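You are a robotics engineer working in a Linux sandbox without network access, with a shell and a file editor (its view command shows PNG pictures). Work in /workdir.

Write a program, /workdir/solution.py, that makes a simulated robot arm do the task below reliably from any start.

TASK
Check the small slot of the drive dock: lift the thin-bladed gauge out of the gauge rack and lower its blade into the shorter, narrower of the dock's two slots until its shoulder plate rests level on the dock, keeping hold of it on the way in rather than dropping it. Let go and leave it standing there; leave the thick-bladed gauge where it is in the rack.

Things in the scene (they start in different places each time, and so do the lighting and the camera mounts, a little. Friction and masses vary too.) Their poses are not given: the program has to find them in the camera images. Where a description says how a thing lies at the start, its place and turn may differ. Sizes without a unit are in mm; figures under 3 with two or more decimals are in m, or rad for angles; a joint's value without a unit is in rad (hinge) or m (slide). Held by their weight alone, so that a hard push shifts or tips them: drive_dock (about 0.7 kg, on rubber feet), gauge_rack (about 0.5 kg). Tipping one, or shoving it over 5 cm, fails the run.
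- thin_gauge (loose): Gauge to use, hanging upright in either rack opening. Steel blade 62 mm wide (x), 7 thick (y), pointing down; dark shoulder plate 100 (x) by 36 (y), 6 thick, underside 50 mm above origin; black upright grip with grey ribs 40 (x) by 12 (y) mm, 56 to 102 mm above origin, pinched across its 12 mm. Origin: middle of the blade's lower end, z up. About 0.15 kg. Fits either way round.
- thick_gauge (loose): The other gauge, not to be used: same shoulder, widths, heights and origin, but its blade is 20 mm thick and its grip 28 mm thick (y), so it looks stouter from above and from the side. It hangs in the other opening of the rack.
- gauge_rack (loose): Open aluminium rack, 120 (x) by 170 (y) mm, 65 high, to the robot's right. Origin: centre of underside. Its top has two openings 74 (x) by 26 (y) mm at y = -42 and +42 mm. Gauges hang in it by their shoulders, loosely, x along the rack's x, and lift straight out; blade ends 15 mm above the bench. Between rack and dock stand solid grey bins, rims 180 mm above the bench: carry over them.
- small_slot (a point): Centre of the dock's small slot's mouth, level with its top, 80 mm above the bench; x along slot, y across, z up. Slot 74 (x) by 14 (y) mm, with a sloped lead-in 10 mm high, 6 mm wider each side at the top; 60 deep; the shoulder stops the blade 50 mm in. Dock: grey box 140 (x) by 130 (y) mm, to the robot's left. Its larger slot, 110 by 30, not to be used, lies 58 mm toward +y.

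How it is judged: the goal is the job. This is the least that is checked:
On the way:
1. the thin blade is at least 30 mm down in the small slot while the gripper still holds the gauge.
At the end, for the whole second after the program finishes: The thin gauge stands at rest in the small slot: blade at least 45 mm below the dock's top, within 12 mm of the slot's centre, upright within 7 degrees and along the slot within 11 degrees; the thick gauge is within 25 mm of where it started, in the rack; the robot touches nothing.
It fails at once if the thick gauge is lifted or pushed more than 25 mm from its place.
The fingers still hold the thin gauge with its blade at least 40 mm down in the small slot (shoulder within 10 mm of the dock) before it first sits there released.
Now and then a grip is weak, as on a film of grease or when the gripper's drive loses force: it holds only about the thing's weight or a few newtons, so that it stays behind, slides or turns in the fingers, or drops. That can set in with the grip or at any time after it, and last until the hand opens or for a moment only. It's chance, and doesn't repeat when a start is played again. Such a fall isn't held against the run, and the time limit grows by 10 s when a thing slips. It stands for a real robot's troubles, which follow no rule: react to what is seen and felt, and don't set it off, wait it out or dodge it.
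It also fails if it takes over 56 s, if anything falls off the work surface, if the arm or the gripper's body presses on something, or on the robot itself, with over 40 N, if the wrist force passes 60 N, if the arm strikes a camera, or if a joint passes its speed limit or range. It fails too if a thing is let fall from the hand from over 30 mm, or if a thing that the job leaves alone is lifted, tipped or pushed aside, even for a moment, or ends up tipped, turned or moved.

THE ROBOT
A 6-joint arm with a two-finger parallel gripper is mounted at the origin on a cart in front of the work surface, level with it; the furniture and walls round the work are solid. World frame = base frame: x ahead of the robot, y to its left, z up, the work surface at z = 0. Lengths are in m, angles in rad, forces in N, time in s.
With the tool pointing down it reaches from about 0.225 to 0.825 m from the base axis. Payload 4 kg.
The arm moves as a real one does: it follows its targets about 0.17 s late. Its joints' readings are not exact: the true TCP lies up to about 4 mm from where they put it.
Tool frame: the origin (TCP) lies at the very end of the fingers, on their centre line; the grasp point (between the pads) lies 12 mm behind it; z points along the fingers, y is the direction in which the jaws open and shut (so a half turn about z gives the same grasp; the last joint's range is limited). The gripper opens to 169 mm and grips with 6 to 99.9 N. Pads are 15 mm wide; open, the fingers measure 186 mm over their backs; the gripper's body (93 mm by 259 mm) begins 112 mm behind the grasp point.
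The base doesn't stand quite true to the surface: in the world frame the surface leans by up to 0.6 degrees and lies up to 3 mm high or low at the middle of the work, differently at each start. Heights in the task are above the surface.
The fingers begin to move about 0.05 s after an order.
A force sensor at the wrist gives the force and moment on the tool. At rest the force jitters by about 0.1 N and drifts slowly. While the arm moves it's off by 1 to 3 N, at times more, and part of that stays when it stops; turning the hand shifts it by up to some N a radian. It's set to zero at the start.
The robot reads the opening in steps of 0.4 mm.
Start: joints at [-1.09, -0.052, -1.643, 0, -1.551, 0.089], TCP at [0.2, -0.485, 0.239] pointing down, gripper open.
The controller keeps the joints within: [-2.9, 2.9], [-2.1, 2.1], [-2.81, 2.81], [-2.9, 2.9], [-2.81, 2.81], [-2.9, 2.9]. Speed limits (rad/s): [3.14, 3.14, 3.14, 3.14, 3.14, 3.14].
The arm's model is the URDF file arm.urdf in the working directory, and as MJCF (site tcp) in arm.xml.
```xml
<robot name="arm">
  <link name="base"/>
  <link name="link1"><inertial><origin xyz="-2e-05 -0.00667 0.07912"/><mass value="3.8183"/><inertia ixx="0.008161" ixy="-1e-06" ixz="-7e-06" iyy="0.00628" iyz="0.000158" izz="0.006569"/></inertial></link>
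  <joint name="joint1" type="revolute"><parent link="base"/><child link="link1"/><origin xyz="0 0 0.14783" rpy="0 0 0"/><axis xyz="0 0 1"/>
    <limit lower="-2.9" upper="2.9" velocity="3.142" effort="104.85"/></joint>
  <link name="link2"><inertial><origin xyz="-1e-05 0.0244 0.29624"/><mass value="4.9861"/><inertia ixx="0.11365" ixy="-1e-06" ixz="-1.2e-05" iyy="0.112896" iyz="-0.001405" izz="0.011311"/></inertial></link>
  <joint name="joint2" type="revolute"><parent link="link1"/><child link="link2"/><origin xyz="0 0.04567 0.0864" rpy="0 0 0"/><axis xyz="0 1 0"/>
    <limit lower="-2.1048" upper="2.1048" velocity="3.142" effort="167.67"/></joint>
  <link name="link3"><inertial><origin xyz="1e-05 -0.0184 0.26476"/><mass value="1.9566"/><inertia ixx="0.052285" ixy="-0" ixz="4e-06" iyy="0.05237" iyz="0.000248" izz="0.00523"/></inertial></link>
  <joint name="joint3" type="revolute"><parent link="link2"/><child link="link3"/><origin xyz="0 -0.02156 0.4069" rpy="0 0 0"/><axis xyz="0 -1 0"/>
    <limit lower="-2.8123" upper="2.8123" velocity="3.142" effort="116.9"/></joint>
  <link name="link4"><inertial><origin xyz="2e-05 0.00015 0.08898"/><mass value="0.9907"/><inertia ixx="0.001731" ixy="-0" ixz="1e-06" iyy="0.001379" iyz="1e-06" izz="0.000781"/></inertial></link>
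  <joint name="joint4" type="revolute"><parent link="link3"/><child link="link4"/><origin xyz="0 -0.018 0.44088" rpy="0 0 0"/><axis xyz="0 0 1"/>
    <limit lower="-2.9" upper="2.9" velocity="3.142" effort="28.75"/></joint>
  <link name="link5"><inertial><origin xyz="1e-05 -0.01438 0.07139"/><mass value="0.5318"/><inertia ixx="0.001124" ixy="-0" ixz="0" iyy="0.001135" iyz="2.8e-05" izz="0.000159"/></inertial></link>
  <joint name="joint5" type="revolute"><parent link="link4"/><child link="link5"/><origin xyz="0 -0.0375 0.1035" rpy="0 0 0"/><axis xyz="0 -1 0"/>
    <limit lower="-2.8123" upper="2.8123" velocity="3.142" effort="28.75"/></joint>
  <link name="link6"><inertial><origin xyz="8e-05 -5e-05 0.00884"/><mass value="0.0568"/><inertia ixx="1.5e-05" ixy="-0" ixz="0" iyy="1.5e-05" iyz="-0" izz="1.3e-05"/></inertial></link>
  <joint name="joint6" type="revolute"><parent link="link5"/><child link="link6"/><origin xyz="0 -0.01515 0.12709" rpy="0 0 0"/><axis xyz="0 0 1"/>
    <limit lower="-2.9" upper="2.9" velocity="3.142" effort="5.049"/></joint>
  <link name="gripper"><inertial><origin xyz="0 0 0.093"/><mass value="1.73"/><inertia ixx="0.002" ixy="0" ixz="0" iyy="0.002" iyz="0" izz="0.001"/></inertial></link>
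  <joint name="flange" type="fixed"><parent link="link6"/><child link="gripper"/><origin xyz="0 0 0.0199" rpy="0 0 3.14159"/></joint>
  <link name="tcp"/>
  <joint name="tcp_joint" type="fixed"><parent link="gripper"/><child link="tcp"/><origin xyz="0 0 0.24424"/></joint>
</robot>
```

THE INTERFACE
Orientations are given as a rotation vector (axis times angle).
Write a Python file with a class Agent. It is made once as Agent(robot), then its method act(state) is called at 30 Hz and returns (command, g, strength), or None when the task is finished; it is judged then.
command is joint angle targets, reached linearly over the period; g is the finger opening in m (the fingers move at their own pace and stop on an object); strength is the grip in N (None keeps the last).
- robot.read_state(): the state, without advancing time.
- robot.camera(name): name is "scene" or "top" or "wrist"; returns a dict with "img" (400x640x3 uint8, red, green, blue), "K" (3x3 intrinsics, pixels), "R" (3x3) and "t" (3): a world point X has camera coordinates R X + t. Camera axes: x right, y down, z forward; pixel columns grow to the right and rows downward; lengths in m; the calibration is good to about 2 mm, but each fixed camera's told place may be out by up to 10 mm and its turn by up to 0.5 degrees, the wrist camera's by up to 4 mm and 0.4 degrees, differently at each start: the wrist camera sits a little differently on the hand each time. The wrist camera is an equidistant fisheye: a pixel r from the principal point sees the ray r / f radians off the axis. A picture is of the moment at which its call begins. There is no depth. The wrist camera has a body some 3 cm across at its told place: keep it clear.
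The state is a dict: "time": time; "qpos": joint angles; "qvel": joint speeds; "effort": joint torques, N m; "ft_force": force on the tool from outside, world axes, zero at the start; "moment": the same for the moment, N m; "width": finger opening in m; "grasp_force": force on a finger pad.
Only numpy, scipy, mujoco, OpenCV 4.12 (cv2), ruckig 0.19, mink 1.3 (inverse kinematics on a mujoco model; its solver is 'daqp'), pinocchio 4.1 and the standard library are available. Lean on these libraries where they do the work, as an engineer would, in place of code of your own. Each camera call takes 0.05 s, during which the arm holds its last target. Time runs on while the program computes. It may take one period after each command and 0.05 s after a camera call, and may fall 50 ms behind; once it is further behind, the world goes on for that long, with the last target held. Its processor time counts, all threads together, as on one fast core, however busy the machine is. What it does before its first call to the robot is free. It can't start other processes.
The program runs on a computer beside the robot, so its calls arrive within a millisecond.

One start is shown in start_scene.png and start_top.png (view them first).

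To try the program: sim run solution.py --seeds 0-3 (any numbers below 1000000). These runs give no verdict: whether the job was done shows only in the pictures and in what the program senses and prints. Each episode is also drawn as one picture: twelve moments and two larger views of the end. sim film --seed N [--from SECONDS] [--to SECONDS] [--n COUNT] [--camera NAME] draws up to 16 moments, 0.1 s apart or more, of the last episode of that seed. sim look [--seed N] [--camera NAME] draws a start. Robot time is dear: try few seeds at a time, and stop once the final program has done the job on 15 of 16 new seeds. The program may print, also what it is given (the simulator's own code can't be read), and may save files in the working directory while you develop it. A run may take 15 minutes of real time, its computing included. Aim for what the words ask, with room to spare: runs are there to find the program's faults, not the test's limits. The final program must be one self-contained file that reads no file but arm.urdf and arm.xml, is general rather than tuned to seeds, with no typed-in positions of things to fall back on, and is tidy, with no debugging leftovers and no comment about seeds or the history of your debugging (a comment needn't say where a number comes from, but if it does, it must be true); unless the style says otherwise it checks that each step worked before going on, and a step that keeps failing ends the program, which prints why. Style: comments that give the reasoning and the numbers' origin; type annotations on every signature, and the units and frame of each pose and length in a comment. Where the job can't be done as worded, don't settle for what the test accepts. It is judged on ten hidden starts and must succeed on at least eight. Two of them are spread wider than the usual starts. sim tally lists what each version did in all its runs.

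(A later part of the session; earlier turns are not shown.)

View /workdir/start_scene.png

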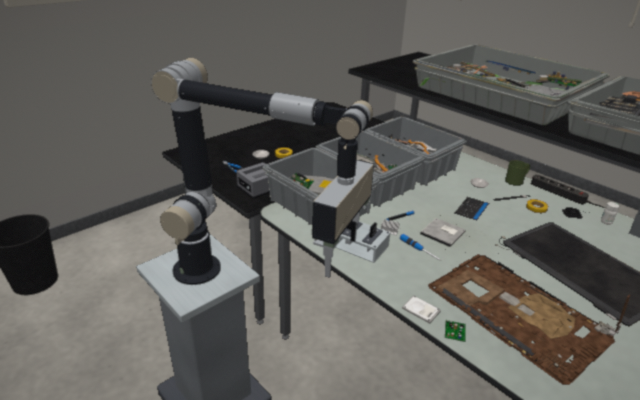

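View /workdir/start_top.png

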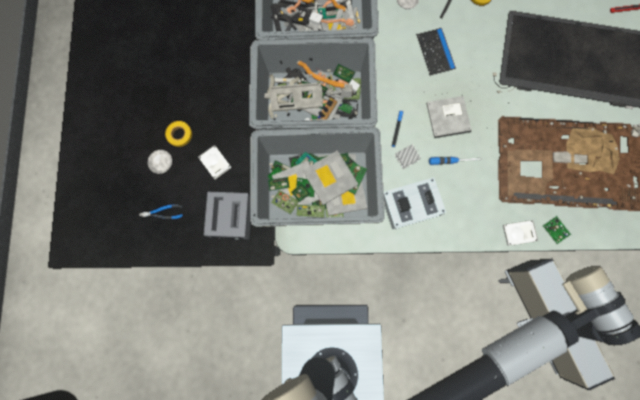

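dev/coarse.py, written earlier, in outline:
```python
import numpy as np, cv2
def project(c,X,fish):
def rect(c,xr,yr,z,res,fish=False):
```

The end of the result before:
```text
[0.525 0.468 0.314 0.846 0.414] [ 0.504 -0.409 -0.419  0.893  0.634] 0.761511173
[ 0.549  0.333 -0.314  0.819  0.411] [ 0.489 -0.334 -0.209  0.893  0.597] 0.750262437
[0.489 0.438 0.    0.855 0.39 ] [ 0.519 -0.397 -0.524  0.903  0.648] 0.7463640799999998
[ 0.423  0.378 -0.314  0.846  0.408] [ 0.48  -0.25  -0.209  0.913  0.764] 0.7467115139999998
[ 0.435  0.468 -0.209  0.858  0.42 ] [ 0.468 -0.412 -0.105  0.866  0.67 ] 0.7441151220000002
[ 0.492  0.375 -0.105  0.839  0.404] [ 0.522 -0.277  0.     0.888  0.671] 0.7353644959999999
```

```bash
cd /workdir; sed '/^if __name__/,$d' dev/coarse.py > dev/p1.py; cat >> dev/p1.py <<'E'
import mujoco,pickle,time
from scipy.spatial.transform import Rotation as Ro
m=mujoco.MjModel.from_xml_path('arm.xml');d=mujoco.MjData(m)
def fk(q):
    d.qpos[:]=q;mujoco.mj_kinematics(m,d);mujoco.mj_comPos(m,d);return d.site_xpos[0].copy(),d.site_xmat[0].reshape(3,3).copy()
def ik(q,p,R):
    q=q.copy();J=np.zeros((6,6))
    for i in range(50):
        a,B=fk(q);mujoco.mj_jacSite(m,d,J[:3],J[3:],0)
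        e=np.r_[p-a,Ro.from_matrix(R@B.T).as_rotvec()];dq=np.linalg.solve(J,e);q+=dq*min(1,.3/(abs(dq).max()+1e-9))
        if abs(e).max()<1e-6:break
    return q
def down(a):return np.array([[np.cos(a),np.sin(a),0],[np.sin(a),-np.cos(a),0],[0,0,-1]])
class Agent:
    def __init__(s,r):s.r=r;s.g=s.run();s.w=.05;s.L=[]
    def act(s,st):
        s.st=st
        try:next(s.g);return s.q,s.w,40
        except StopIteration:return None
    def mv(s,p,a,T):
        p0,R0=fk(s.q);w=Ro.from_matrix(down(a)@R0.T).as_rotvec()
        for u in np.linspace(0,1,int(T*30)):
            u=u**3*(10-15*u+6*u*u);s.q=ik(s.q,p0+u*(np.array(p)-p0),Ro.from_rotvec(u*w).as_matrix()@R0);yield
        for i in range(12):yield
    def snap(s,tag,n='wrist'):
        st=s.r.read_state();c=s.r.camera(n);p,R=fk(st['qpos']);c.update(tag=tag,st=st,p=p,Rt=R);s.L.append(c)
        print(tag,p.round(4),(fk(s.q)[0]-p).round(4),(R.T@(-c['R'].T@c['t']-p)).round(4),st['ft_force'].round(1),st['width']);return c
    def run(s):
        s.q=s.st['qpos'].copy();c=s.snap('top','top');s.snap('scene','scene');s.snap('start')
        D=find(c,DOCK,.08,(0,.7));K=find(c,RACK,.068,(-.7,0));K[2]=(K[2]+np.pi/2)%np.pi-np.pi/2
        print(D,K)
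        for n,P in(('rack',K),('dock',D)):
            e=np.array([np.cos(P[2]),np.sin(P[2])])
            yield from s.mv([*(P[:2]-.06*e),.3],P[2],2.5);s.snap(n)
            yield from s.mv([*(P[:2]-.08*e),.2],P[2],1);s.snap(n)
            yield from s.mv([*(P[:2]-.08*e),.15],P[2],1);s.snap(n)
            yield from s.mv([*P[:2],.15],P[2],1);s.snap(n)
            yield from s.mv([*P[:2],.3],P[2],1)
            s.w=.012
        pickle.dump((D,K,s.L),open(f'dev/v_{int(D[0]*1000)}_{int(D[1]*1000)}.pk','wb'))
E
sim run dev/p1.py --seeds 2-4; python3 -c "
import pickle,glob,cv2,numpy as np
for k,f in enumerate(sorted(glob.glob('dev/v_*'))):
    L=pickle.load(open(f,'rb'))[2][3:]
    cv2.imwrite(f'pics/v{k}.png',np.hstack([np.vstack([c['img'] for c in L[i:i+4]]) for i in (0,4)])[...,::-1])"
```

View /workdir/pics/v0.png

```text
seed 2: ran (19.56 s, 0.71 s of it while the program computed)
  peaks (forces smoothed over 0.04 s; joint_speed as a share of its limit): {'wrist_N': 2.03, 'joint_speed': 0.33}
  printed:
    top [ 0.2021 -0.4837  0.2383] [0. 0. 0.] [-0.4183 -0.2879 -1.1587] [0. 0. 0.] 0.16902599999999998
    scene [ 0.2021 -0.4837  0.2383] [ 0.  0. -0.] [ 0.4049  1.0101 -0.818 ] [-0.   0.  -0.1] 0.16902599999999998
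    start [ 0.2021 -0.4837  0.2383] [-0.  0. -0.] [ 0.0822  0.0208 -0.2241] [ 0.  -0.1 -0.1] 0.16902599999999998
    [ 0.576       0.342      -0.31415927  0.83447927  0.39217389] [ 0.504      -0.34       -0.31415927  0.8850776   0.5946427 ]
    rack [ 0.4467 -0.3215  0.3   ] [0.0003 0.     0.    ] [ 0.0822  0.0208 -0.2241] [-0.   0.4  0.2] 0.050038
    rack [ 0.428  -0.3153  0.2003] [-0.0001  0.0001 -0.0003] [ 0.0822  0.0208 -0.2241] [0.  0.4 0.2] 0.050038
    rack [ 0.428  -0.3154  0.1501] [-0.      0.0001 -0.0001] [ 0.0822  0.0208 -0.2241] [-0.1  0.3  0. ] 0.050038
    rack [ 0.504  -0.3401  0.1501] [ 0.      0.0001 -0.0001] [ 0.0822  0.0208 -0.2241] [0.1 0.5 0.1] 0.050038
    dock [0.5191 0.3601 0.3001] [-0.0002  0.0004 -0.0001] [ 0.0822  0.0208 -0.2241] [ 0.4  0.4 -0.1] 0.011819999999999999
    dock [0.5001 0.3668 0.2004] [-0.0002 -0.0001 -0.0004] [ 0.0822  0.0208 -0.2241] [ 0.4  0.6 -0.1] 0.011819999999999999
    dock [0.5    0.3668 0.1502] [-0.     -0.0001 -0.0002] [ 0.0822  0.0208 -0.2241] [-0.2  0.8  0.2] 0.011819999999999999
    dock [0.5756 0.3426 0.1501] [ 0.0004 -0.0006 -0.0001] [ 0.0822  0.0208 -0.2241] [ 0.1  0.2 -0.1] 0.011819999999999999
seed 3: ran (19.52 s, 0.67 s of it while the program computed)
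  peaks (forces smoothed over 0.04 s; joint_speed as a share of its limit): {'wrist_N': 2.02, 'joint_speed': 0.42}
  printed:
    top [ 0.2022 -0.4838  0.2359] [0. 0. 0.] [-0.4242 -0.2933 -1.1509] [0. 0. 0.] 0.16902599999999998
    scene [ 0.2022 -0.4838  0.2359] [ 0. -0.  0.] [ 0.3872  1.0021 -0.8199] [ 0.1 -0.   0.1] 0.16902599999999998
    start [ 0.2022 -0.4838  0.2359] [ 0. -0.  0.] [ 0.0822  0.0208 -0.2241] [-0.1 -0.  -0.2] 0.16902599999999998
    [0.504      0.444      0.10471976 0.85082185 0.40059894] [ 0.537      -0.409      -0.52359878  0.90245247  0.60042578]
    rack [ 0.4849 -0.3791  0.3   ] [ 0.0001  0.0001 -0.    ] [ 0.0822  0.0208 -0.2241] [-0.7 -0.1 -0.4] 0.050038
    rack [ 0.4679 -0.369   0.2003] [-0.0001  0.     -0.0003] [ 0.0822  0.0208 -0.2241] [-0.3  0.1 -0.6] 0.050038
    rack [ 0.4677 -0.3691  0.1502] [-0.      0.0001 -0.0002] [ 0.0822  0.0208 -0.2241] [-0.3  0.2  0. ] 0.050038
    rack [ 0.537  -0.4091  0.1501] [ 0.      0.0001 -0.0001] [ 0.0822  0.0208 -0.2241] [-0.3  0.1 -0.4] 0.050038
    dock [0.4452 0.4367 0.3001] [-0.0009  0.0011 -0.0001] [ 0.0822  0.0208 -0.2241] [-0.7 -0.  -0.4] 0.011819999999999999
    dock [0.4246 0.4357 0.2004] [-0.0001 -0.0001 -0.0004] [ 0.0822  0.0208 -0.2241] [-0.8  0.  -0.4] 0.011819999999999999
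    dock [0.4245 0.4357 0.1502] [-0.     -0.0001 -0.0002] [ 0.0822  0.0208 -0.2241] [-0.9 -0.1 -0.4] 0.011819999999999999
    dock [0.5039 0.4441 0.1501] [ 0.0001 -0.0001 -0.0001] [ 0.0822  0.0208 -0.2241] [-1.1 -0.  -0.5] 0.011819999999999999
seed 4: ran (19.57 s, 0.72 s of it while the program computed)
  peaks (forces smoothed over 0.04 s; joint_speed as a share of its limit): {'wrist_N': 1.69, 'joint_speed': 0.36}
  printed:
    top [ 0.2017 -0.4845  0.2383] [0. 0. 0.] [-0.4272 -0.3174 -1.1258] [0. 0. 0.] 0.16902599999999998
    scene [ 0.2017 -0.4845  0.2383] [-0.  0. -0.] [ 0.3866  0.9735 -0.8595] [-0.  -0.  -0.1] 0.16902599999999998
    start [ 0.2017 -0.4845  0.2383] [-0.  0. -0.] [ 0.0822  0.0208 -0.2241] [-0. -0. -0.] 0.16902599999999998
    [ 0.465       0.375      -0.31415927  0.86444384  0.40599611] [ 0.516      -0.256      -0.20943951  0.92130995  0.7685166 ]
    rack [ 0.4566 -0.2435  0.3   ] [ 0.0007 -0.      0.    ] [ 0.0822  0.0208 -0.2241] [ 1.9 -0.4 -0.1] 0.050038
    rack [ 0.4378 -0.2395  0.2003] [-0.0001  0.0001 -0.0003] [ 0.0822  0.0208 -0.2241] [ 1.7 -0.4 -0.2] 0.050038
    rack [ 0.4378 -0.2395  0.1502] [-0.      0.0002 -0.0002] [ 0.0822  0.0208 -0.2241] [ 1.5 -0.8  0.3] 0.050038
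    rack [ 0.5155 -0.2558  0.1501] [ 0.0005 -0.0002 -0.0001] [ 0.0822  0.0208 -0.2241] [ 1.7 -0.5 -0.2] 0.050038
    dock [0.4075 0.3928 0.3   ] [ 0.0004  0.0007 -0.    ] [ 0.0822  0.0208 -0.2241] [ 1.4 -0.4  0. ] 0.011819999999999999
    dock [0.389  0.3998 0.2003] [-0.0001 -0.0001 -0.0003] [ 0.0822  0.0208 -0.2241] [ 1.5 -0.4  0.2] 0.011819999999999999
    dock [0.389  0.3998 0.1502] [-0.0001 -0.0001 -0.0002] [ 0.0822  0.0208 -0.2241] [ 1.6 -0.9  0.1] 0.011819999999999999
    dock [0.4644 0.3743 0.1501] [ 0.0006  0.0007 -0.0001] [ 0.0822  0.0208 -0.2241] [ 1.4 -0.5  0.2] 0.011819999999999999
seed 2 drawn, picture: /workdir/pics/film_4_2.png
seed 3 drawn, picture: /workdir/pics/film_4_3.png
seed 4 drawn, picture: /workdir/pics/film_4_4.png
3 run
```

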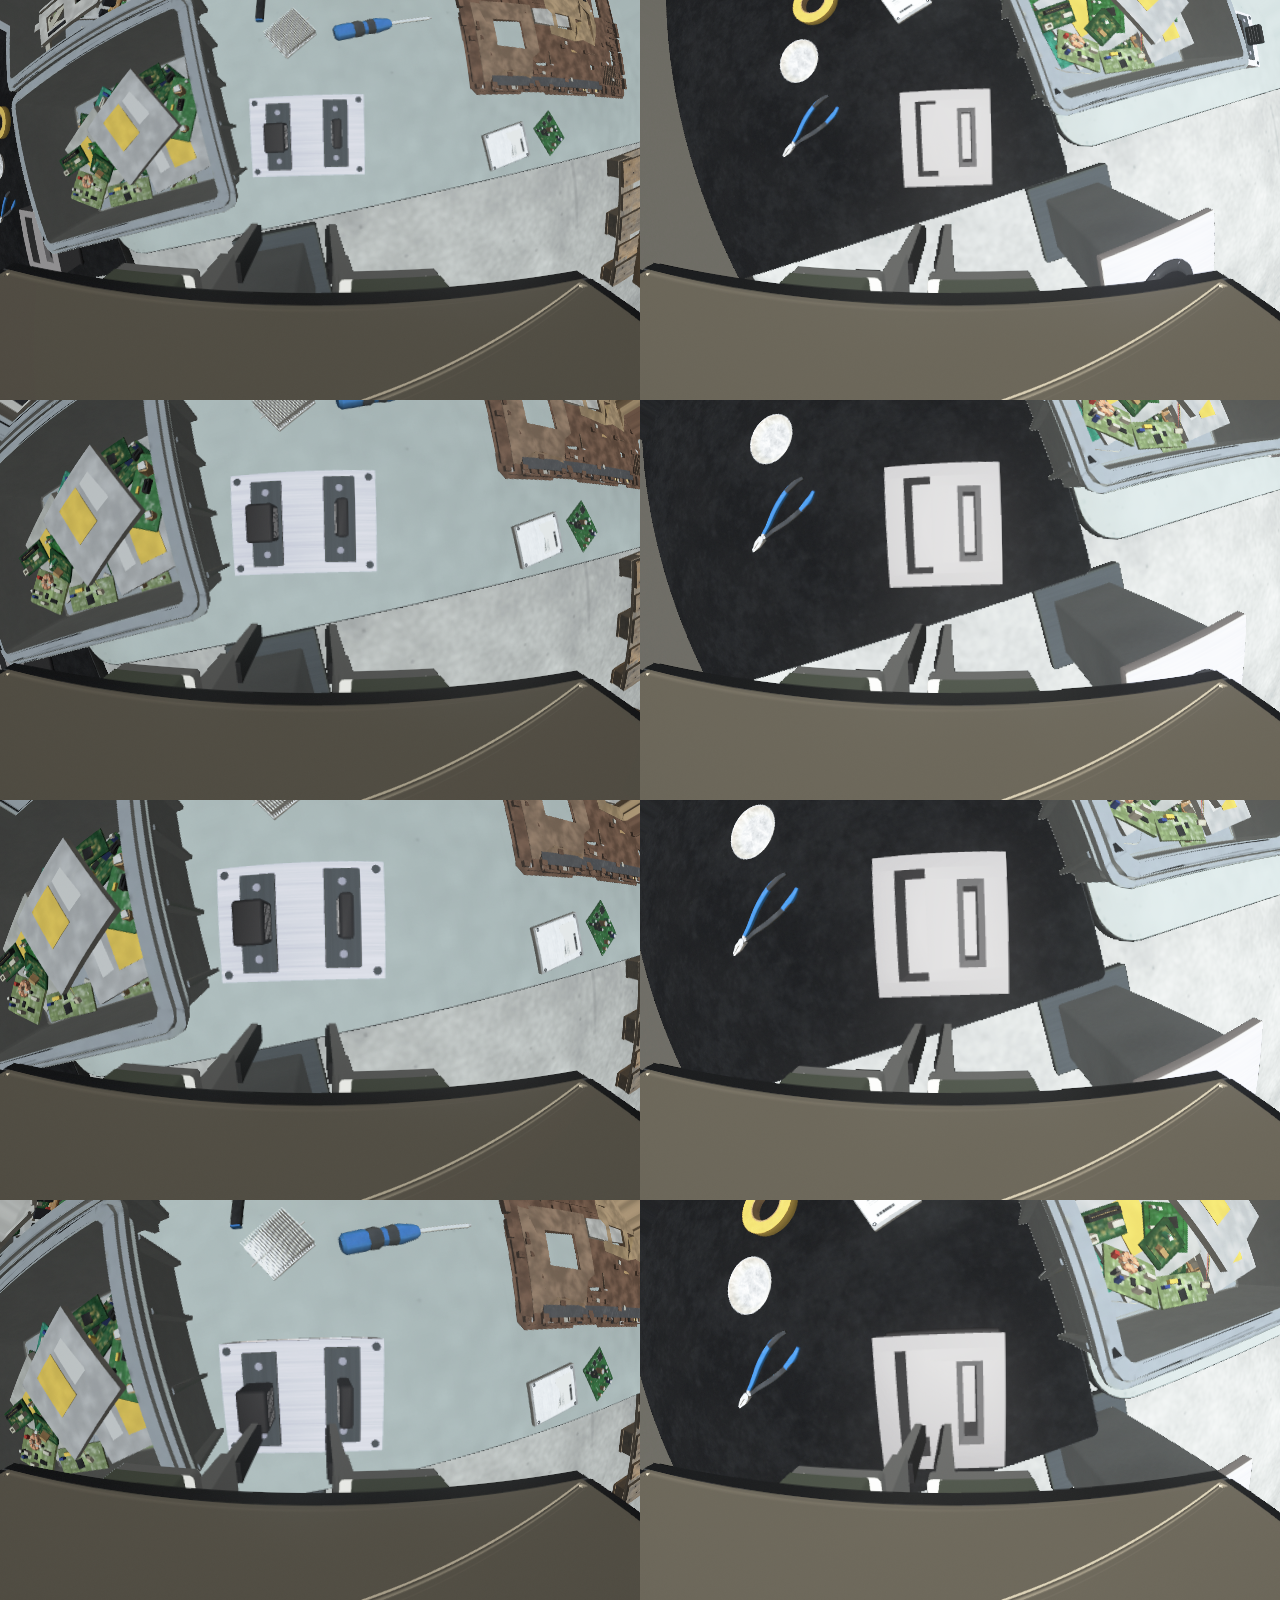

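```bash
cd /workdir; python3 -c "
import pickle,glob,cv2,numpy as np,sys
sys.path.insert(0,'dev')
from coarse import *
rows=[]
for k,f in enumerate(sorted(glob.glob('dev/v_*'))):
    D,K,L=pickle.load(open(f,'rb'));L=L[3:]
    a=rect(L[2],(K[0]-.11,K[0]+.11),(K[1]-.11,K[1]+.11),.071,.0005,True)[0][:440,:440][::-1,::-1]
    b=rect(L[6],(D[0]-.11,D[0]+.11),(D[1]-.11,D[1]+.11),.08,.0005,True)[0][:440,:440][::-1,::-1]
    rows.append(np.hstack([a,b,cv2.resize(L[3]['img'][170:280,240:350],None,fx=4,fy=4),cv2.resize(L[7]['img'][170:280,240:350],None,fx=4,fy=4)]))
cv2.imwrite('pics/m.png',np.vstack(rows)[...,::-1])"
```

View /workdir/pics/m.png

View /workdir/pics/film_4_4.png

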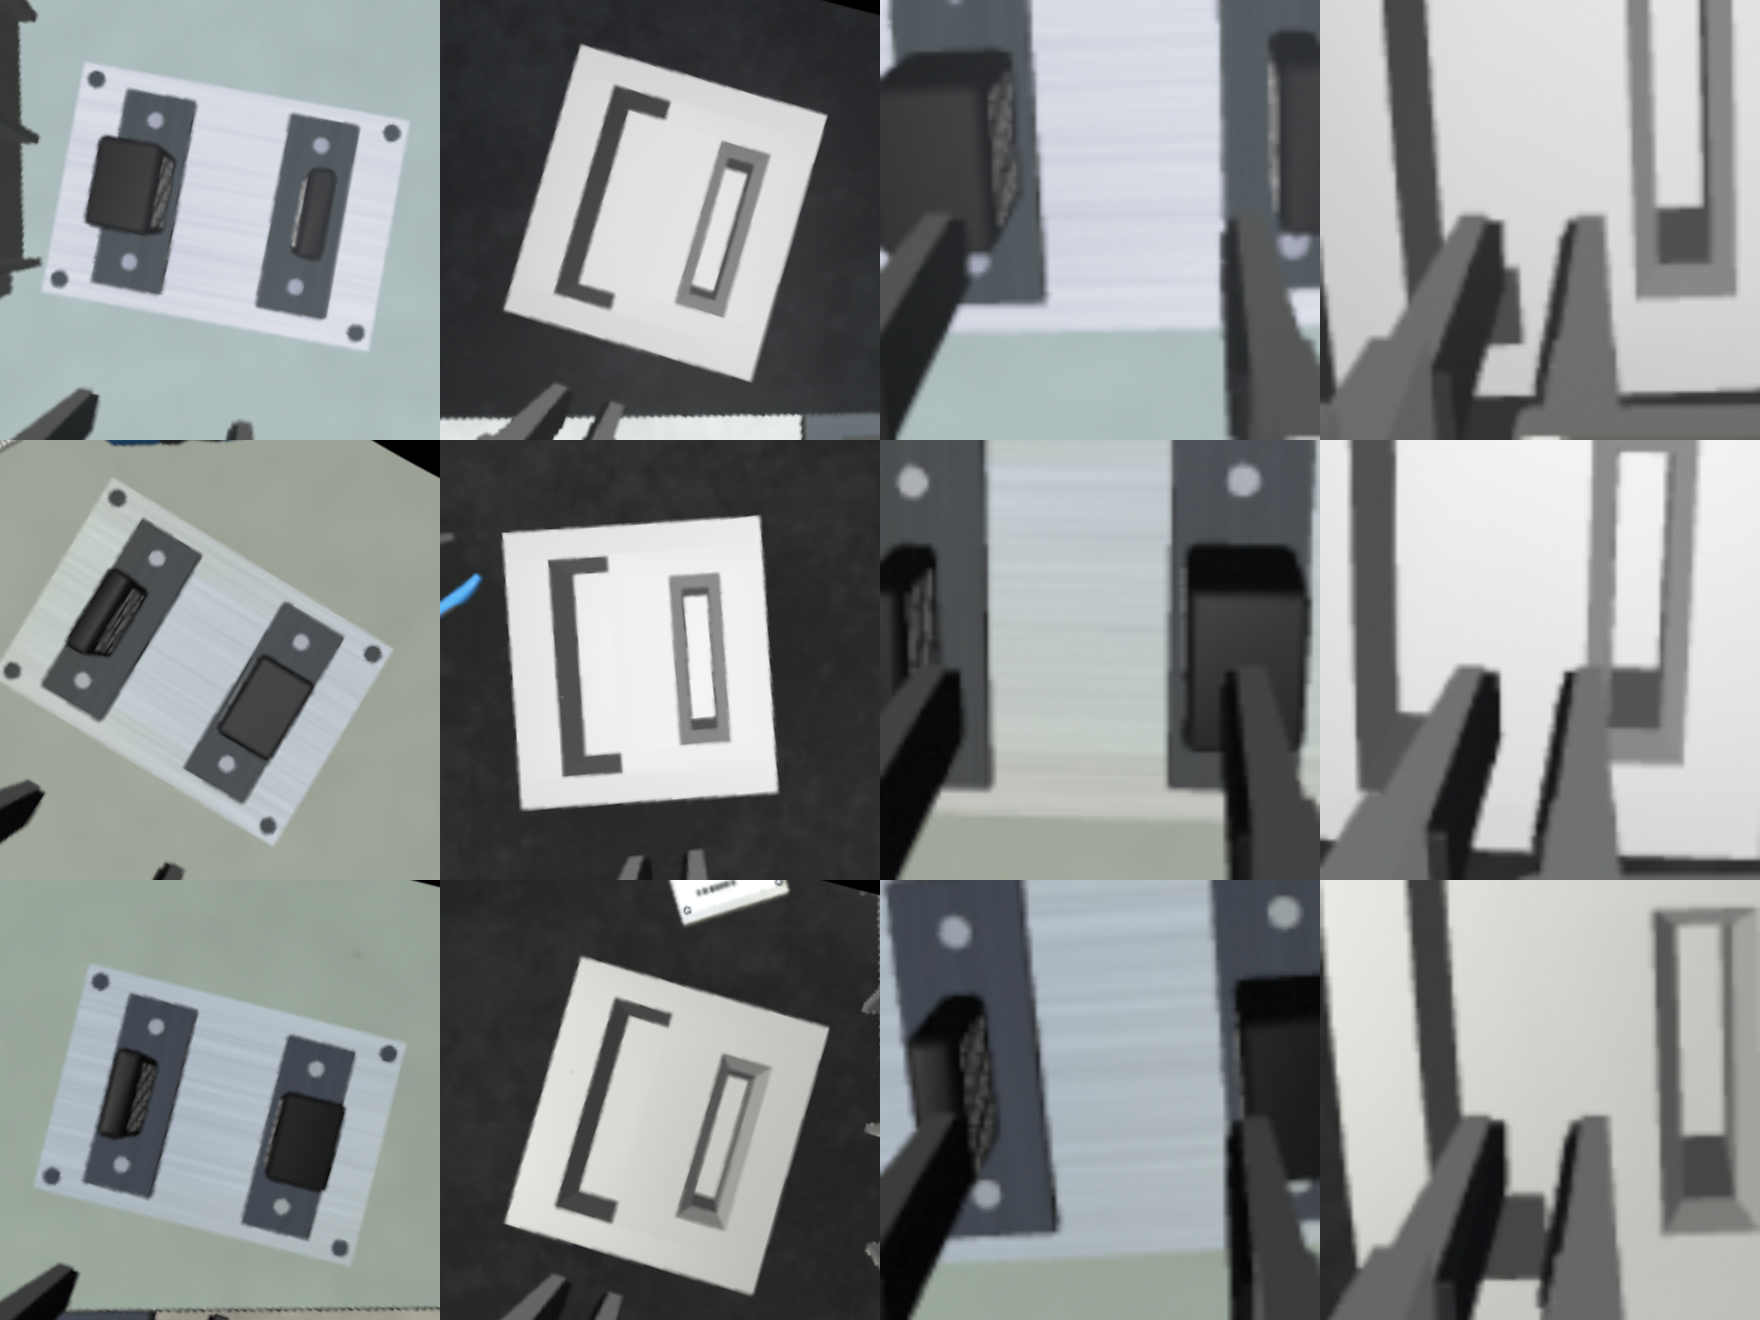

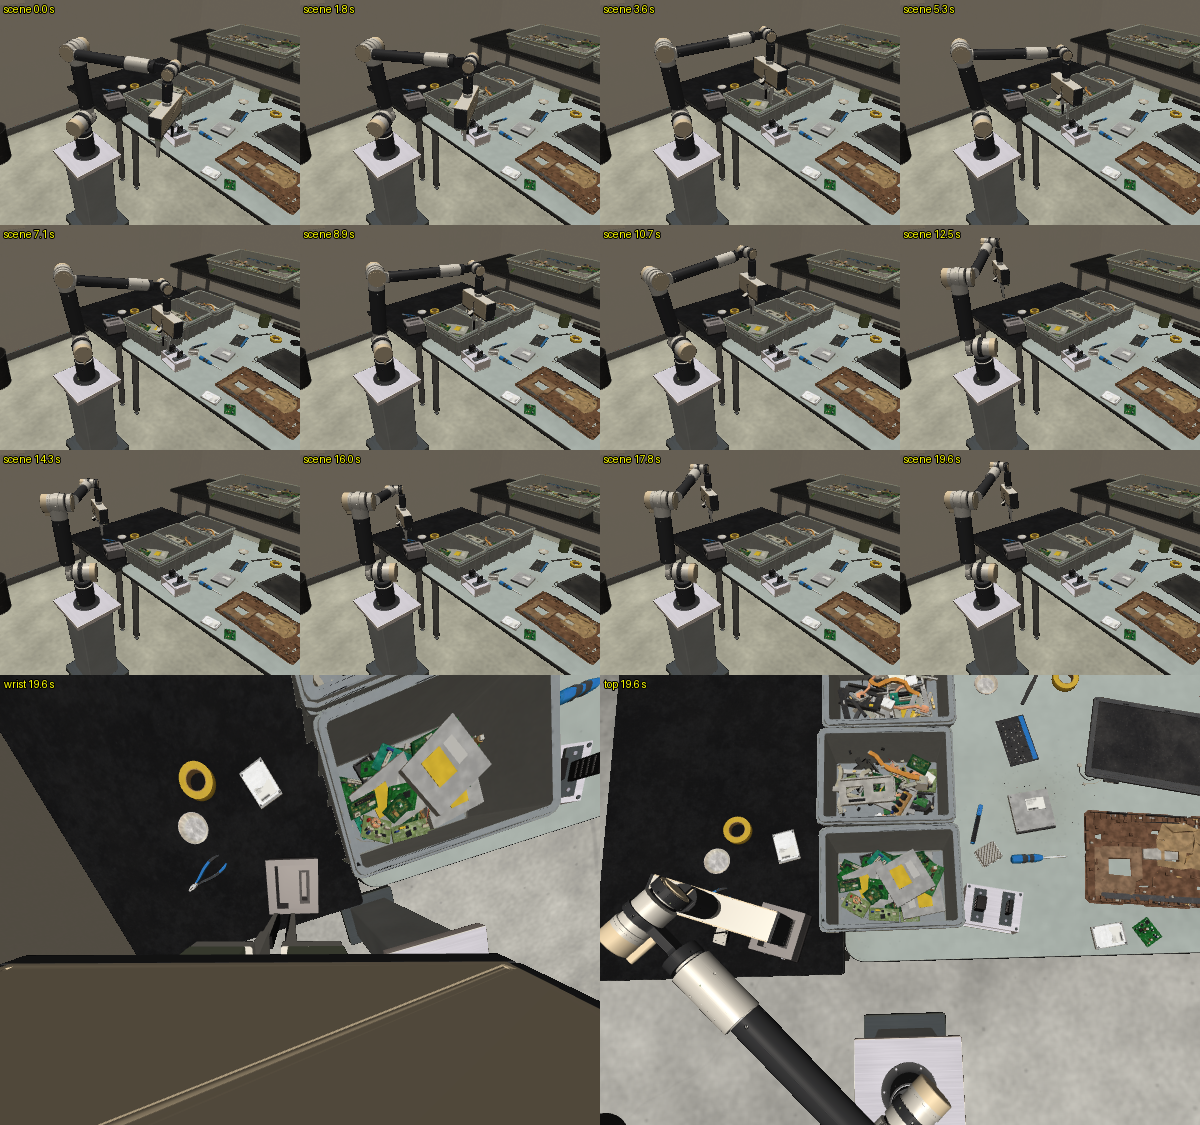

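```bash
cd /workdir; cat > dev/vis.py <<'E'
from __future__ import annotations
from dataclasses import dataclass
from typing import Callable, Generator, Sequence
import cv2, mink, mujoco, ruckig
import numpy as np
from scipy.optimize import least_squares
from scipy.spatial.transform import Rotation
Array=np.ndarray
cv2.setNumThreads(1)
def pose(x=0.,y=0.,z=0.,yaw=0.,pitch=0.,roll=0.):
    T=np.eye(4);T[:3,:3]=Rotation.from_euler('ZYX',[yaw,pitch,roll]).as_matrix();T[:3,3]=x,y,z;return T
def apply(T,P): return P@np.swapaxes(T[...,:3,:3],-1,-2)+T[...,None,:3,3]
def coords(T): return np.r_[T[:3,3],Rotation.from_matrix(T[:3,:3]).as_euler('ZYX')]
class View:
    def __init__(s,c,fish):
        s.grey=cv2.cvtColor(c['img'],cv2.COLOR_RGB2GRAY).astype(np.float32);s.K,s.R,s.t=c['K'],c['R'],c['t'];s.fish=fish;s.eye=-s.R.T@s.t;s.img=c['img']
    def project(s,X):
        P=X@s.R.T+s.t;r=np.maximum(np.hypot(P[...,0],P[...,1]),1e-9)
        k=np.arctan2(r,P[...,2])/r if s.fish else 1/P[...,2]
        return P[...,:2]*k[...,None]*np.diag(s.K)[:2]+s.K[:2,2]
    def sample(s,uv): return cv2.remap(s.grey,uv.astype(np.float32),None,cv2.INTER_LINEAR,borderMode=cv2.BORDER_REPLICATE)
def outline(l,w,z,cy=0,sign=1,step=.004):
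    P=[];N=[]
    for n,half,span in (((1,0),l/2,w),((-1,0),l/2,w),((0,1),w/2,l),((0,-1),w/2,l)):
        for u in np.linspace(-span/2+.003,span/2-.003,int(span/step)):
            P.append([n[0]*half+abs(n[1])*u,cy+n[1]*half+abs(n[0])*u,z]);N.append([sign*n[0],sign*n[1],0])
    return np.hstack([P,N])
def match(v,T,E,reach):
    uv=v.project(apply(T,E[:,:3]));tg=v.project(apply(T,E[:,:3]+.001*np.cross(E[:,3:],[0,0,1])))-uv
    n=np.c_[tg[:,1],-tg[:,0]];n/=np.linalg.norm(n,axis=1)[:,None]
    o=np.arange(-reach-1,reach+1.01,.25);pr=v.sample(uv[:,None]+o[None,:,None]*n[:,None])
    g=pr[:,6:]-pr[:,:-6];g=cv2.GaussianBlur(g,(5,1),1.2);o=o[3:-3];k=g[:,1:-1].argmax(1)+1;i=np.arange(len(k))
    a,b,c=g[i,k-1],g[i,k],g[i,k+1];ok=(b>6)&(b>=a)&(b>=c)
    d=o[k]+.25*np.clip(.5*(a-c)/np.minimum(a-2*b+c,-1e-6),-.5,.5)
    return E[ok,:3],(uv+d[:,None]*n)[ok],n[ok]
def fit(views,model,T,free):
    for reach in (12,6,3,2):
        Es=[model(T,v) for v in views];M=[match(v,T,E,reach) for v,E in zip(views,Es)]
        def mv(x):
            d=np.zeros(6);d[free]=x;return T@pose(*d)
        def res(x):
            U=mv(x);return np.concatenate([((v.project(apply(U,P))-uv)*n).sum(1) for v,(P,uv,n) in zip(views,M)])
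        r=least_squares(res,np.zeros(len(free)),loss='cauchy',f_scale=reach/6,x_scale='jac',max_nfev=15);T=mv(r.x)
    return T,(abs(r.fun)<.7).sum()/sum(map(len,Es)),np.median(abs(r.fun))
def plate(T,v):
    E=outline(.1,.036,.056,step=.003);e=apply(np.linalg.inv(T),v.eye[None])[0]
    E[((e-E[:,:3])*E[:,3:]).sum(1)>0,2]=.05;return E
E
cat > dev/t1.py <<'E'
from vis import *
import pickle,glob,time
np.set_printoptions(precision=4,suppress=True,linewidth=160)
for f in sorted(glob.glob('dev/v_*')):
    D,K,L=pickle.load(open(f,'rb'));V=[View(c,True) for c in L[3:]];print(f,D,K)
    for vs in ([4],[5],[6],[7],[6,7],[4,5,6,7]):
        t=time.process_time()
        T,s,m=fit([V[i] for i in vs],lambda T,v:outline(.14,.13,0,sign=-1),pose(D[0],D[1],.08,D[2]),[0,1,2,3])
        S,s2,m2=fit([V[i] for i in vs],lambda T,v:outline(.086,.026,0),T@pose(y=-.03),[0,1])
        print('dock',vs,coords(T),round(s,2),round(m,2),coords(np.linalg.inv(T)@S)[:2],round(s2,2),round(time.process_time()-t,3))
    for sg in(-1,1):
      for vs in ([0],[1],[2],[3],[2,3]):
        T,s,m=fit([V[i] for i in vs],plate,pose(K[0],K[1],.015,K[2])@pose(y=sg*.042),[0,1,2,3]);print('g',sg,vs,coords(T),round(s,2),round(m,2))
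E
python3 dev/t1.py
```

```text
dev/v_465_375.pk [ 0.465   0.375  -0.3142  0.8644  0.406 ] [ 0.516  -0.256  -0.2094  0.9213  0.7685]
dock [4] [ 0.4685  0.372   0.0776 -0.2814  0.      0.    ] 1.0 0.11 [-0.0001 -0.0299] 1.0 0.023
dock [5] [ 0.4684  0.3721  0.0771 -0.2796  0.      0.    ] 1.0 0.11 [ 0.0002 -0.0298] 1.0 0.02
dock [6] [ 0.4684  0.3721  0.0768 -0.2817  0.      0.    ] 1.0 0.12 [ 0.0001 -0.0299] 1.0 0.018
dock [7] [ 0.4681  0.3714  0.077  -0.2821  0.      0.    ] 0.89 0.09 [ 0.0001 -0.0298] 1.0 0.018
dock [6, 7] [ 0.4683  0.3718  0.0769 -0.2817  0.      0.    ] 0.93 0.24 [ 0.0001 -0.0299] 0.98 0.03
dock [4, 5, 6, 7] [ 0.4684  0.372   0.0771 -0.281   0.      0.    ] 0.94 0.14 [ 0.0001 -0.0299] 0.93 0.043
g -1 [0] [ 0.5172 -0.3008  0.0114 -0.1787  0.      0.    ] 1.0 0.13
g -1 [1] [ 0.5175 -0.3006  0.0107 -0.1803  0.      0.    ] 1.0 0.07
g -1 [2] [ 0.5175 -0.3006  0.0112 -0.1797  0.      0.    ] 1.0 0.09
g -1 [3] [ 0.5174 -0.3013  0.0126 -0.1787  0.      0.    ] 0.9 0.1
g -1 [2, 3] [ 0.5174 -0.3008  0.0115 -0.1829  0.      0.    ] 0.89 0.3
g 1 [0] [ 0.5297 -0.2175  0.0119 -0.1829  0.      0.    ] 0.83 0.15
g 1 [1] [ 0.53   -0.2171  0.0101 -0.1827  0.      0.    ] 0.82 0.15
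g 1 [2] [ 0.5301 -0.217   0.0106 -0.183   0.      0.    ] 0.83 0.15
g 1 [3] [ 0.5298 -0.2178  0.0114 -0.1871  0.      0.    ] 0.73 0.14
g 1 [2, 3] [ 0.53   -0.2174  0.0115 -0.1863  0.      0.    ] 0.76 0.2
dev/v_504_444.pk [0.504  0.444  0.1047 0.8508 0.4006] [ 0.537  -0.409  -0.5236  0.9025  0.6004]
dock [4] [0.5023 0.454  0.0785 0.066  0.     0.    ] 1.0 0.12 [-0.0002 -0.03  ] 1.0 0.024
dock [5] [0.5023 0.4538 0.0778 0.0661 0.     0.    ] 1.0 0.12 [-0.0002 -0.03  ] 1.0 0.023
dock [6] [0.5023 0.4537 0.0776 0.0671 0.     0.    ] 1.0 0.11 [ 0.   -0.03] 1.0 0.022
dock [7] [0.5023 0.4534 0.0775 0.067  0.     0.    ] 0.9 0.15 [-0.0003 -0.0298] 0.85 0.019
dock [6, 7] [0.5023 0.4536 0.0775 0.0671 0.     0.    ] 0.94 0.15 [-0.0002 -0.0299] 0.92 0.027
dock [4, 5, 6, 7] [0.5023 0.4537 0.0776 0.0666 0.     0.    ] 0.97 0.15 [-0.0002 -0.03  ] 0.95 0.042
g -1 [0] [ 0.5151 -0.4311  0.0098 -0.5443  0.      0.    ] 1.0 0.12
g -1 [1] [ 0.506  -0.4301 -0.0385 -0.5463  0.      0.    ] 0.53 0.09
g -1 [2] [ 0.5149 -0.4311  0.0116 -0.5454  0.      0.    ] 0.77 0.11
g -1 [3] [ 0.5236 -0.4371  0.012  -0.5438  0.      0.    ] 0.8 0.16
g -1 [2, 3] [ 0.5222 -0.4233 -0.0838 -0.3253  0.      0.    ] 0.1 0.69
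g 1 [0] [ 0.5574 -0.3582  0.0089 -0.5434  0.      0.    ] 1.0 0.11
g 1 [1] [ 0.5573 -0.3582  0.0087 -0.544   0.      0.    ] 1.0 0.17
g 1 [2] [ 0.5202 -0.3858  0.1523 -0.5425  0.      0.    ] 0.4 0.23
g 1 [3] [ 0.5569 -0.3583  0.0092 -0.5565  0.      0.    ] 0.88 0.09
g 1 [2, 3] [ 0.5572 -0.3584  0.0097 -0.5516  0.      0.    ] 0.9 0.22
dev/v_576_342.pk [ 0.576   0.342  -0.3142  0.8345  0.3922] [ 0.504  -0.34   -0.3142  0.8851  0.5946]
dock [4] [ 0.563   0.3378  0.0793 -0.2808  0.      0.    ] 1.0 0.09 [ 0.     -0.0301] 1.0 0.024
dock [5] [ 0.5628  0.3383  0.0786 -0.2801  0.      0.    ] 1.0 0.08 [ 0.0001 -0.0301] 1.0 0.023
dock [6] [ 0.5628  0.3384  0.0783 -0.2801  0.      0.    ] 1.0 0.11 [-0.     -0.0299] 1.0 0.025
dock [7] [ 0.5652  0.3401  0.0802 -0.3152  0.      0.    ] 0.19 0.62 [-0.     -0.0323] 0.56 0.035
dock [6, 7] [ 0.5655  0.3393  0.0801 -0.3156  0.      0.    ] 0.14 0.64 [-0.0009 -0.0315] 0.56 0.043
dock [4, 5, 6, 7] [ 0.5628  0.3383  0.0788 -0.2798  0.      0.    ] 0.59 0.14 [ 0.0001 -0.03  ] 1.0 0.057
g -1 [0] [ 0.4844 -0.3808  0.0083 -0.247   0.      0.    ] 1.0 0.1
g -1 [1] [ 0.4844 -0.3803  0.0075 -0.2475  0.      0.    ] 0.85 0.14
g -1 [2] [ 0.4846 -0.3801  0.0078 -0.2465  0.      0.    ] 0.83 0.1
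g -1 [3] [ 0.4842 -0.3802  0.0072 -0.2474  0.      0.    ] 0.68 0.21
g -1 [2, 3] [ 0.4845 -0.3802  0.0078 -0.2477  0.      0.    ] 0.76 0.18
g 1 [0] [ 0.5058 -0.2995  0.0066 -0.2452  0.      0.    ] 1.0 0.13
g 1 [1] [ 0.506  -0.2988  0.0062 -0.2458  0.      0.    ] 1.0 0.16
g 1 [2] [ 0.5059 -0.2984  0.0065 -0.2473  0.      0.    ] 1.0 0.25
g 1 [3] [ 0.5055 -0.2984  0.0061 -0.2484  0.      0.    ] 0.88 0.14
g 1 [2, 3] [ 0.5057 -0.2985  0.0066 -0.248   0.      0.    ] 0.93 0.2
```

```bash
cd /workdir; (cat dev/vis.py; sed '/^    def run/,$d' dev/p1.py; cat <<'E'
    def go(s,T,t):
        p0,R0=fk(s.q);R=T[:3,:3]@np.diag([1,-1,-1]);w=Ro.from_matrix(R@R0.T).as_rotvec()
        for u in np.linspace(0,1,int(t*30)):
            u=u**3*(10-15*u+6*u*u);s.q=ik(s.q,p0+u*(T[:3,3]-p0),Ro.from_rotvec(u*w).as_matrix()@R0);yield
        for i in range(10):yield
    def run(s):
        np.set_printoptions(precision=4,suppress=True,linewidth=160)
        s.q=s.st['qpos'].copy();c=s.snap('top','top');s.snap('scene','scene');s.w=.04
        D=find(c,DOCK,.08,(0,.7));K=find(c,RACK,.068,(-.7,0));K[2]=(K[2]+np.pi/2)%np.pi-np.pi/2
        T=pose(D[0],D[1],.08,D[2]);Rk=pose(K[0],K[1],.015,K[2])
        yield from s.go(Rk@pose(-.06,0,.285),2)
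        v=View(s.snap('rack'),True);G,a,b=fit([v],plate,Rk@pose(y=-.042),[0,1,2,3]);print(coords(G),a)
        yield from s.go(T@pose(-.06,0,.22),2.5)
        T,a,b=fit([View(s.snap('dock'),True)],lambda T,v:outline(.14,.13,0,sign=-1),T,[0,1,2,3]);S=T@pose(y=-.03);print(coords(S),a)
        yield from s.go(G@pose(z=.285),2.5)
        yield from s.go(G@pose(z=.125),1)
        G,a,b=fit([View(s.snap('pre'),True)],plate,G,[0,1,2,3]);print(coords(G),a)
        for z,p in((.064,.2),(.08,-.2),(.09,0),(.064,0)):
            s.w=.04
            for i in range(10):yield
            yield from s.go(G@pose(z=z+.012,pitch=p)@pose(z=-.012),1);s.w=0
            for i in range(15):
                yield
                if p==.2:print(round(s.st['width'],4),round(s.st['grasp_force'],1),s.st['ft_force'])
            s.snap('held')
        yield from s.go(G@pose(z=.13),1);s.snap('lift')
        yield from s.go(G@pose(z=.285),1.2)
        yield from s.go(S@pose(z=.22),2.5)
        yield from s.go(S@pose(z=.085),1.2);s.snap('hover')
        yield from s.go(S@pose(z=.024),2);s.snap('in')
        f0=s.st['ft_force'][2]
        for i in range(120):
            P=S@pose(z=.024-i*.0002);s.q=ik(s.q,P[:3,3],P[:3,:3]@np.diag([1,-1,-1]));yield
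            if s.st['ft_force'][2]-f0>3:break
        for i in range(12):
            print(fk(s.st['qpos'])[0][2]-S[2,3],P[2,3]-S[2,3],s.st['ft_force'],s.st['moment']);yield
        s.w=.04
        for i in range(15):yield
        yield from s.go(S@pose(z=.1),1);s.snap('end')
        yield from s.go(S@pose(-.08,z=.1),1);s.snap('end')
        pickle.dump((D,K,s.L),open('dev/h.pk','wb'))
E
) > dev/p2.py; sim run dev/p2.py --seeds 4;python3 -c "
import pickle,cv2,numpy as np
L=pickle.load(open('dev/h.pk','rb'))[2][4:]
I=[cv2.resize(c['img'][100:300,230:360],None,fx=3,fy=3,interpolation=cv2.INTER_CUBIC) for c in L]
cv2.imwrite('pics/m.png',np.vstack([np.hstack(I[:5]),np.hstack(I[5:10])])[...,::-1])"
```

View /workdir/pics/m.png

```text
seed 4: ran (36.39 s, 0.66 s of it while the program computed)
  peaks (forces smoothed over 0.04 s; joint_speed as a share of its limit): {'wrist_N': 6.49, 'joint_speed': 0.39}
  printed:
    top [ 0.2017 -0.4845  0.2383] [0. 0. 0.] [-0.4272 -0.3174 -1.1258] [0. 0. 0.] 0.16902599999999998
    scene [ 0.2017 -0.4845  0.2383] [-0.  0. -0.] [ 0.3866  0.9735 -0.8595] [-0.  -0.  -0.1] 0.16902599999999998
    rack [ 0.4567 -0.2436  0.2999] [0.0006 0.0001 0.0001] [ 0.0822  0.0208 -0.2241] [ 1.4 -0.7 -0. ] 0.040188
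    [ 0.5173 -0.3007  0.0112 -0.1789  0.      0.    ] 1.0
    dock [0.4081 0.393  0.3001] [-0.0002  0.0005 -0.0001] [ 0.0822  0.0208 -0.2241] [ 1.6 -0.6 -0.1] 0.040188
    [ 0.4602  0.3432  0.0777 -0.2794  0.      0.    ] 1.0
    pre [ 0.5176 -0.3008  0.137 ] [-0.0003  0.0001 -0.0009] [ 0.0822  0.0208 -0.2241] [ 1.4 -0.4  0.1] 0.040188
    [ 0.5167 -0.3008  0.0106 -0.1818  0.      0.    ] 1.0
    0.0402 0.0 [ 2.1433 -0.6721  0.0496]
    0.039 0.0 [ 2.2481 -0.5693 -0.1339]
    0.0347 0.0 [ 2.0874 -0.6171 -0.0034]
    0.028 0.0 [ 2.0392 -0.6538 -0.1744]
    0.0205 0.0 [ 1.9841 -0.5483  0.0708]
    0.0126 0.4 [ 2.0349 -0.5481 -0.0607]
    0.0118 40.0 [ 1.8434 -0.4455  0.4498]
    0.0118 40.0 [ 2.1118 -0.4877  0.3036]
    0.0118 40.0 [ 1.9484 -0.4513  0.    ]
    0.0118 40.0 [ 2.1795 -0.3879 -0.1401]
    0.0118 40.0 [ 2.1765 -0.4897  0.4275]
    0.0118 40.0 [ 2.1907 -0.5365  0.5222]
    0.0118 40.0 [ 2.0865 -0.3287  0.2398]
    0.0118 40.0 [ 2.055  -0.55    0.2641]
    0.0118 40.0 [ 2.1395 -0.4827  0.5692]
    held [ 0.5144 -0.3005  0.075 ] [-0.0001  0.0001 -0.0002] [ 0.0822  0.0208 -0.2241] [ 2.1 -0.5  0.6] 0.011819999999999999
    held [ 0.519  -0.3012  0.0908] [ 0.     -0.      0.0001] [ 0.0822  0.0208 -0.2241] [ 1.6 -0.4 -0.2] 0.011819999999999999
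    held [ 0.5167 -0.3008  0.1006] [ 0. -0. -0.] [ 0.0822  0.0208 -0.2241] [ 1.2 -0.5  0. ] 0.011819999999999999
    held [ 0.5167 -0.3009  0.0747] [-0.      0.     -0.0001] [ 0.0822  0.0208 -0.2241] [ 1.7 -0.8  0.3] 0.011819999999999999
    lift [ 0.5165 -0.3007  0.1403] [ 0.0002 -0.0001  0.0003] [ 0.0822  0.0208 -0.2241] [ 1.7 -0.3 -1.9] 0.011819999999999999
    hover [0.4603 0.3433 0.1632] [-0.0001 -0.0002 -0.0005] [ 0.0822  0.0208 -0.2241] [ 1.3 -0.6 -2.3] 0.011819999999999999
    in [0.4602 0.3432 0.1018] [-0.     -0.0001 -0.0001] [ 0.0822  0.0208 -0.2241] [ 1.4 -0.9 -1.8] 0.011819999999999999
    0.010048774138730981 0.008599999999999997 [ 0.8857 -0.9135  1.6181] [-0.1958  0.0224  0.001 ]
    0.010032793910139948 0.008599999999999997 [ 0.489  -1.1198  2.5808] [-0.2426  0.0403  0.0057]
    0.010010947214080801 0.008599999999999997 [ 0.5762 -1.1755  3.4046] [-0.2807  0.0804 -0.0001]
    0.010009944651537733 0.008599999999999997 [ 0.3746 -1.3951  4.2332] [-0.3299  0.1151  0.0035]
    0.009991846530464199 0.008599999999999997 [-0.0107 -1.5861  5.0458] [-0.3665  0.1445 -0.0042]
    0.009986840613419146 0.008599999999999997 [ 0.1286 -1.6317  5.4135] [-0.3854  0.1783 -0.0008]
    0.009980671998143509 0.008599999999999997 [ 0.1529 -1.5317  6.0916] [-0.407   0.201   0.0014]
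    0.00997220175911337 0.008599999999999997 [-0.118  -1.6892  6.3101] [-0.4179  0.2091 -0.0016]
    0.009976737316549744 0.008599999999999997 [ 0.0266 -1.7821  6.2392] [-0.4176  0.2143  0.0077]
    0.00997191913868492 0.008599999999999997 [ 0.0472 -1.5042  6.1192] [-0.4259  0.2197 -0.0064]
    0.009974003977566204 0.008599999999999997 [ 0.0893 -1.5994  6.2204] [-0.4342  0.2147  0.0051]
    0.009979185572669719 0.008599999999999997 [ 0.1183 -1.7356  6.0155] [-0.4284  0.2107  0.0018]
    end [0.4601 0.343  0.1773] [0.0001 0.0002 0.0004] [ 0.0822  0.0208 -0.2241] [ 1.5 -0.5 -0.1] 0.040188
    end [0.383  0.3652 0.1776] [0.0002 0.     0.0001] [ 0.0822  0.0208 -0.2241] [ 1.6 -0.6 -0. ] 0.040188
seed 4 drawn, picture: /workdir/pics/film_5_4.png
1 run
```

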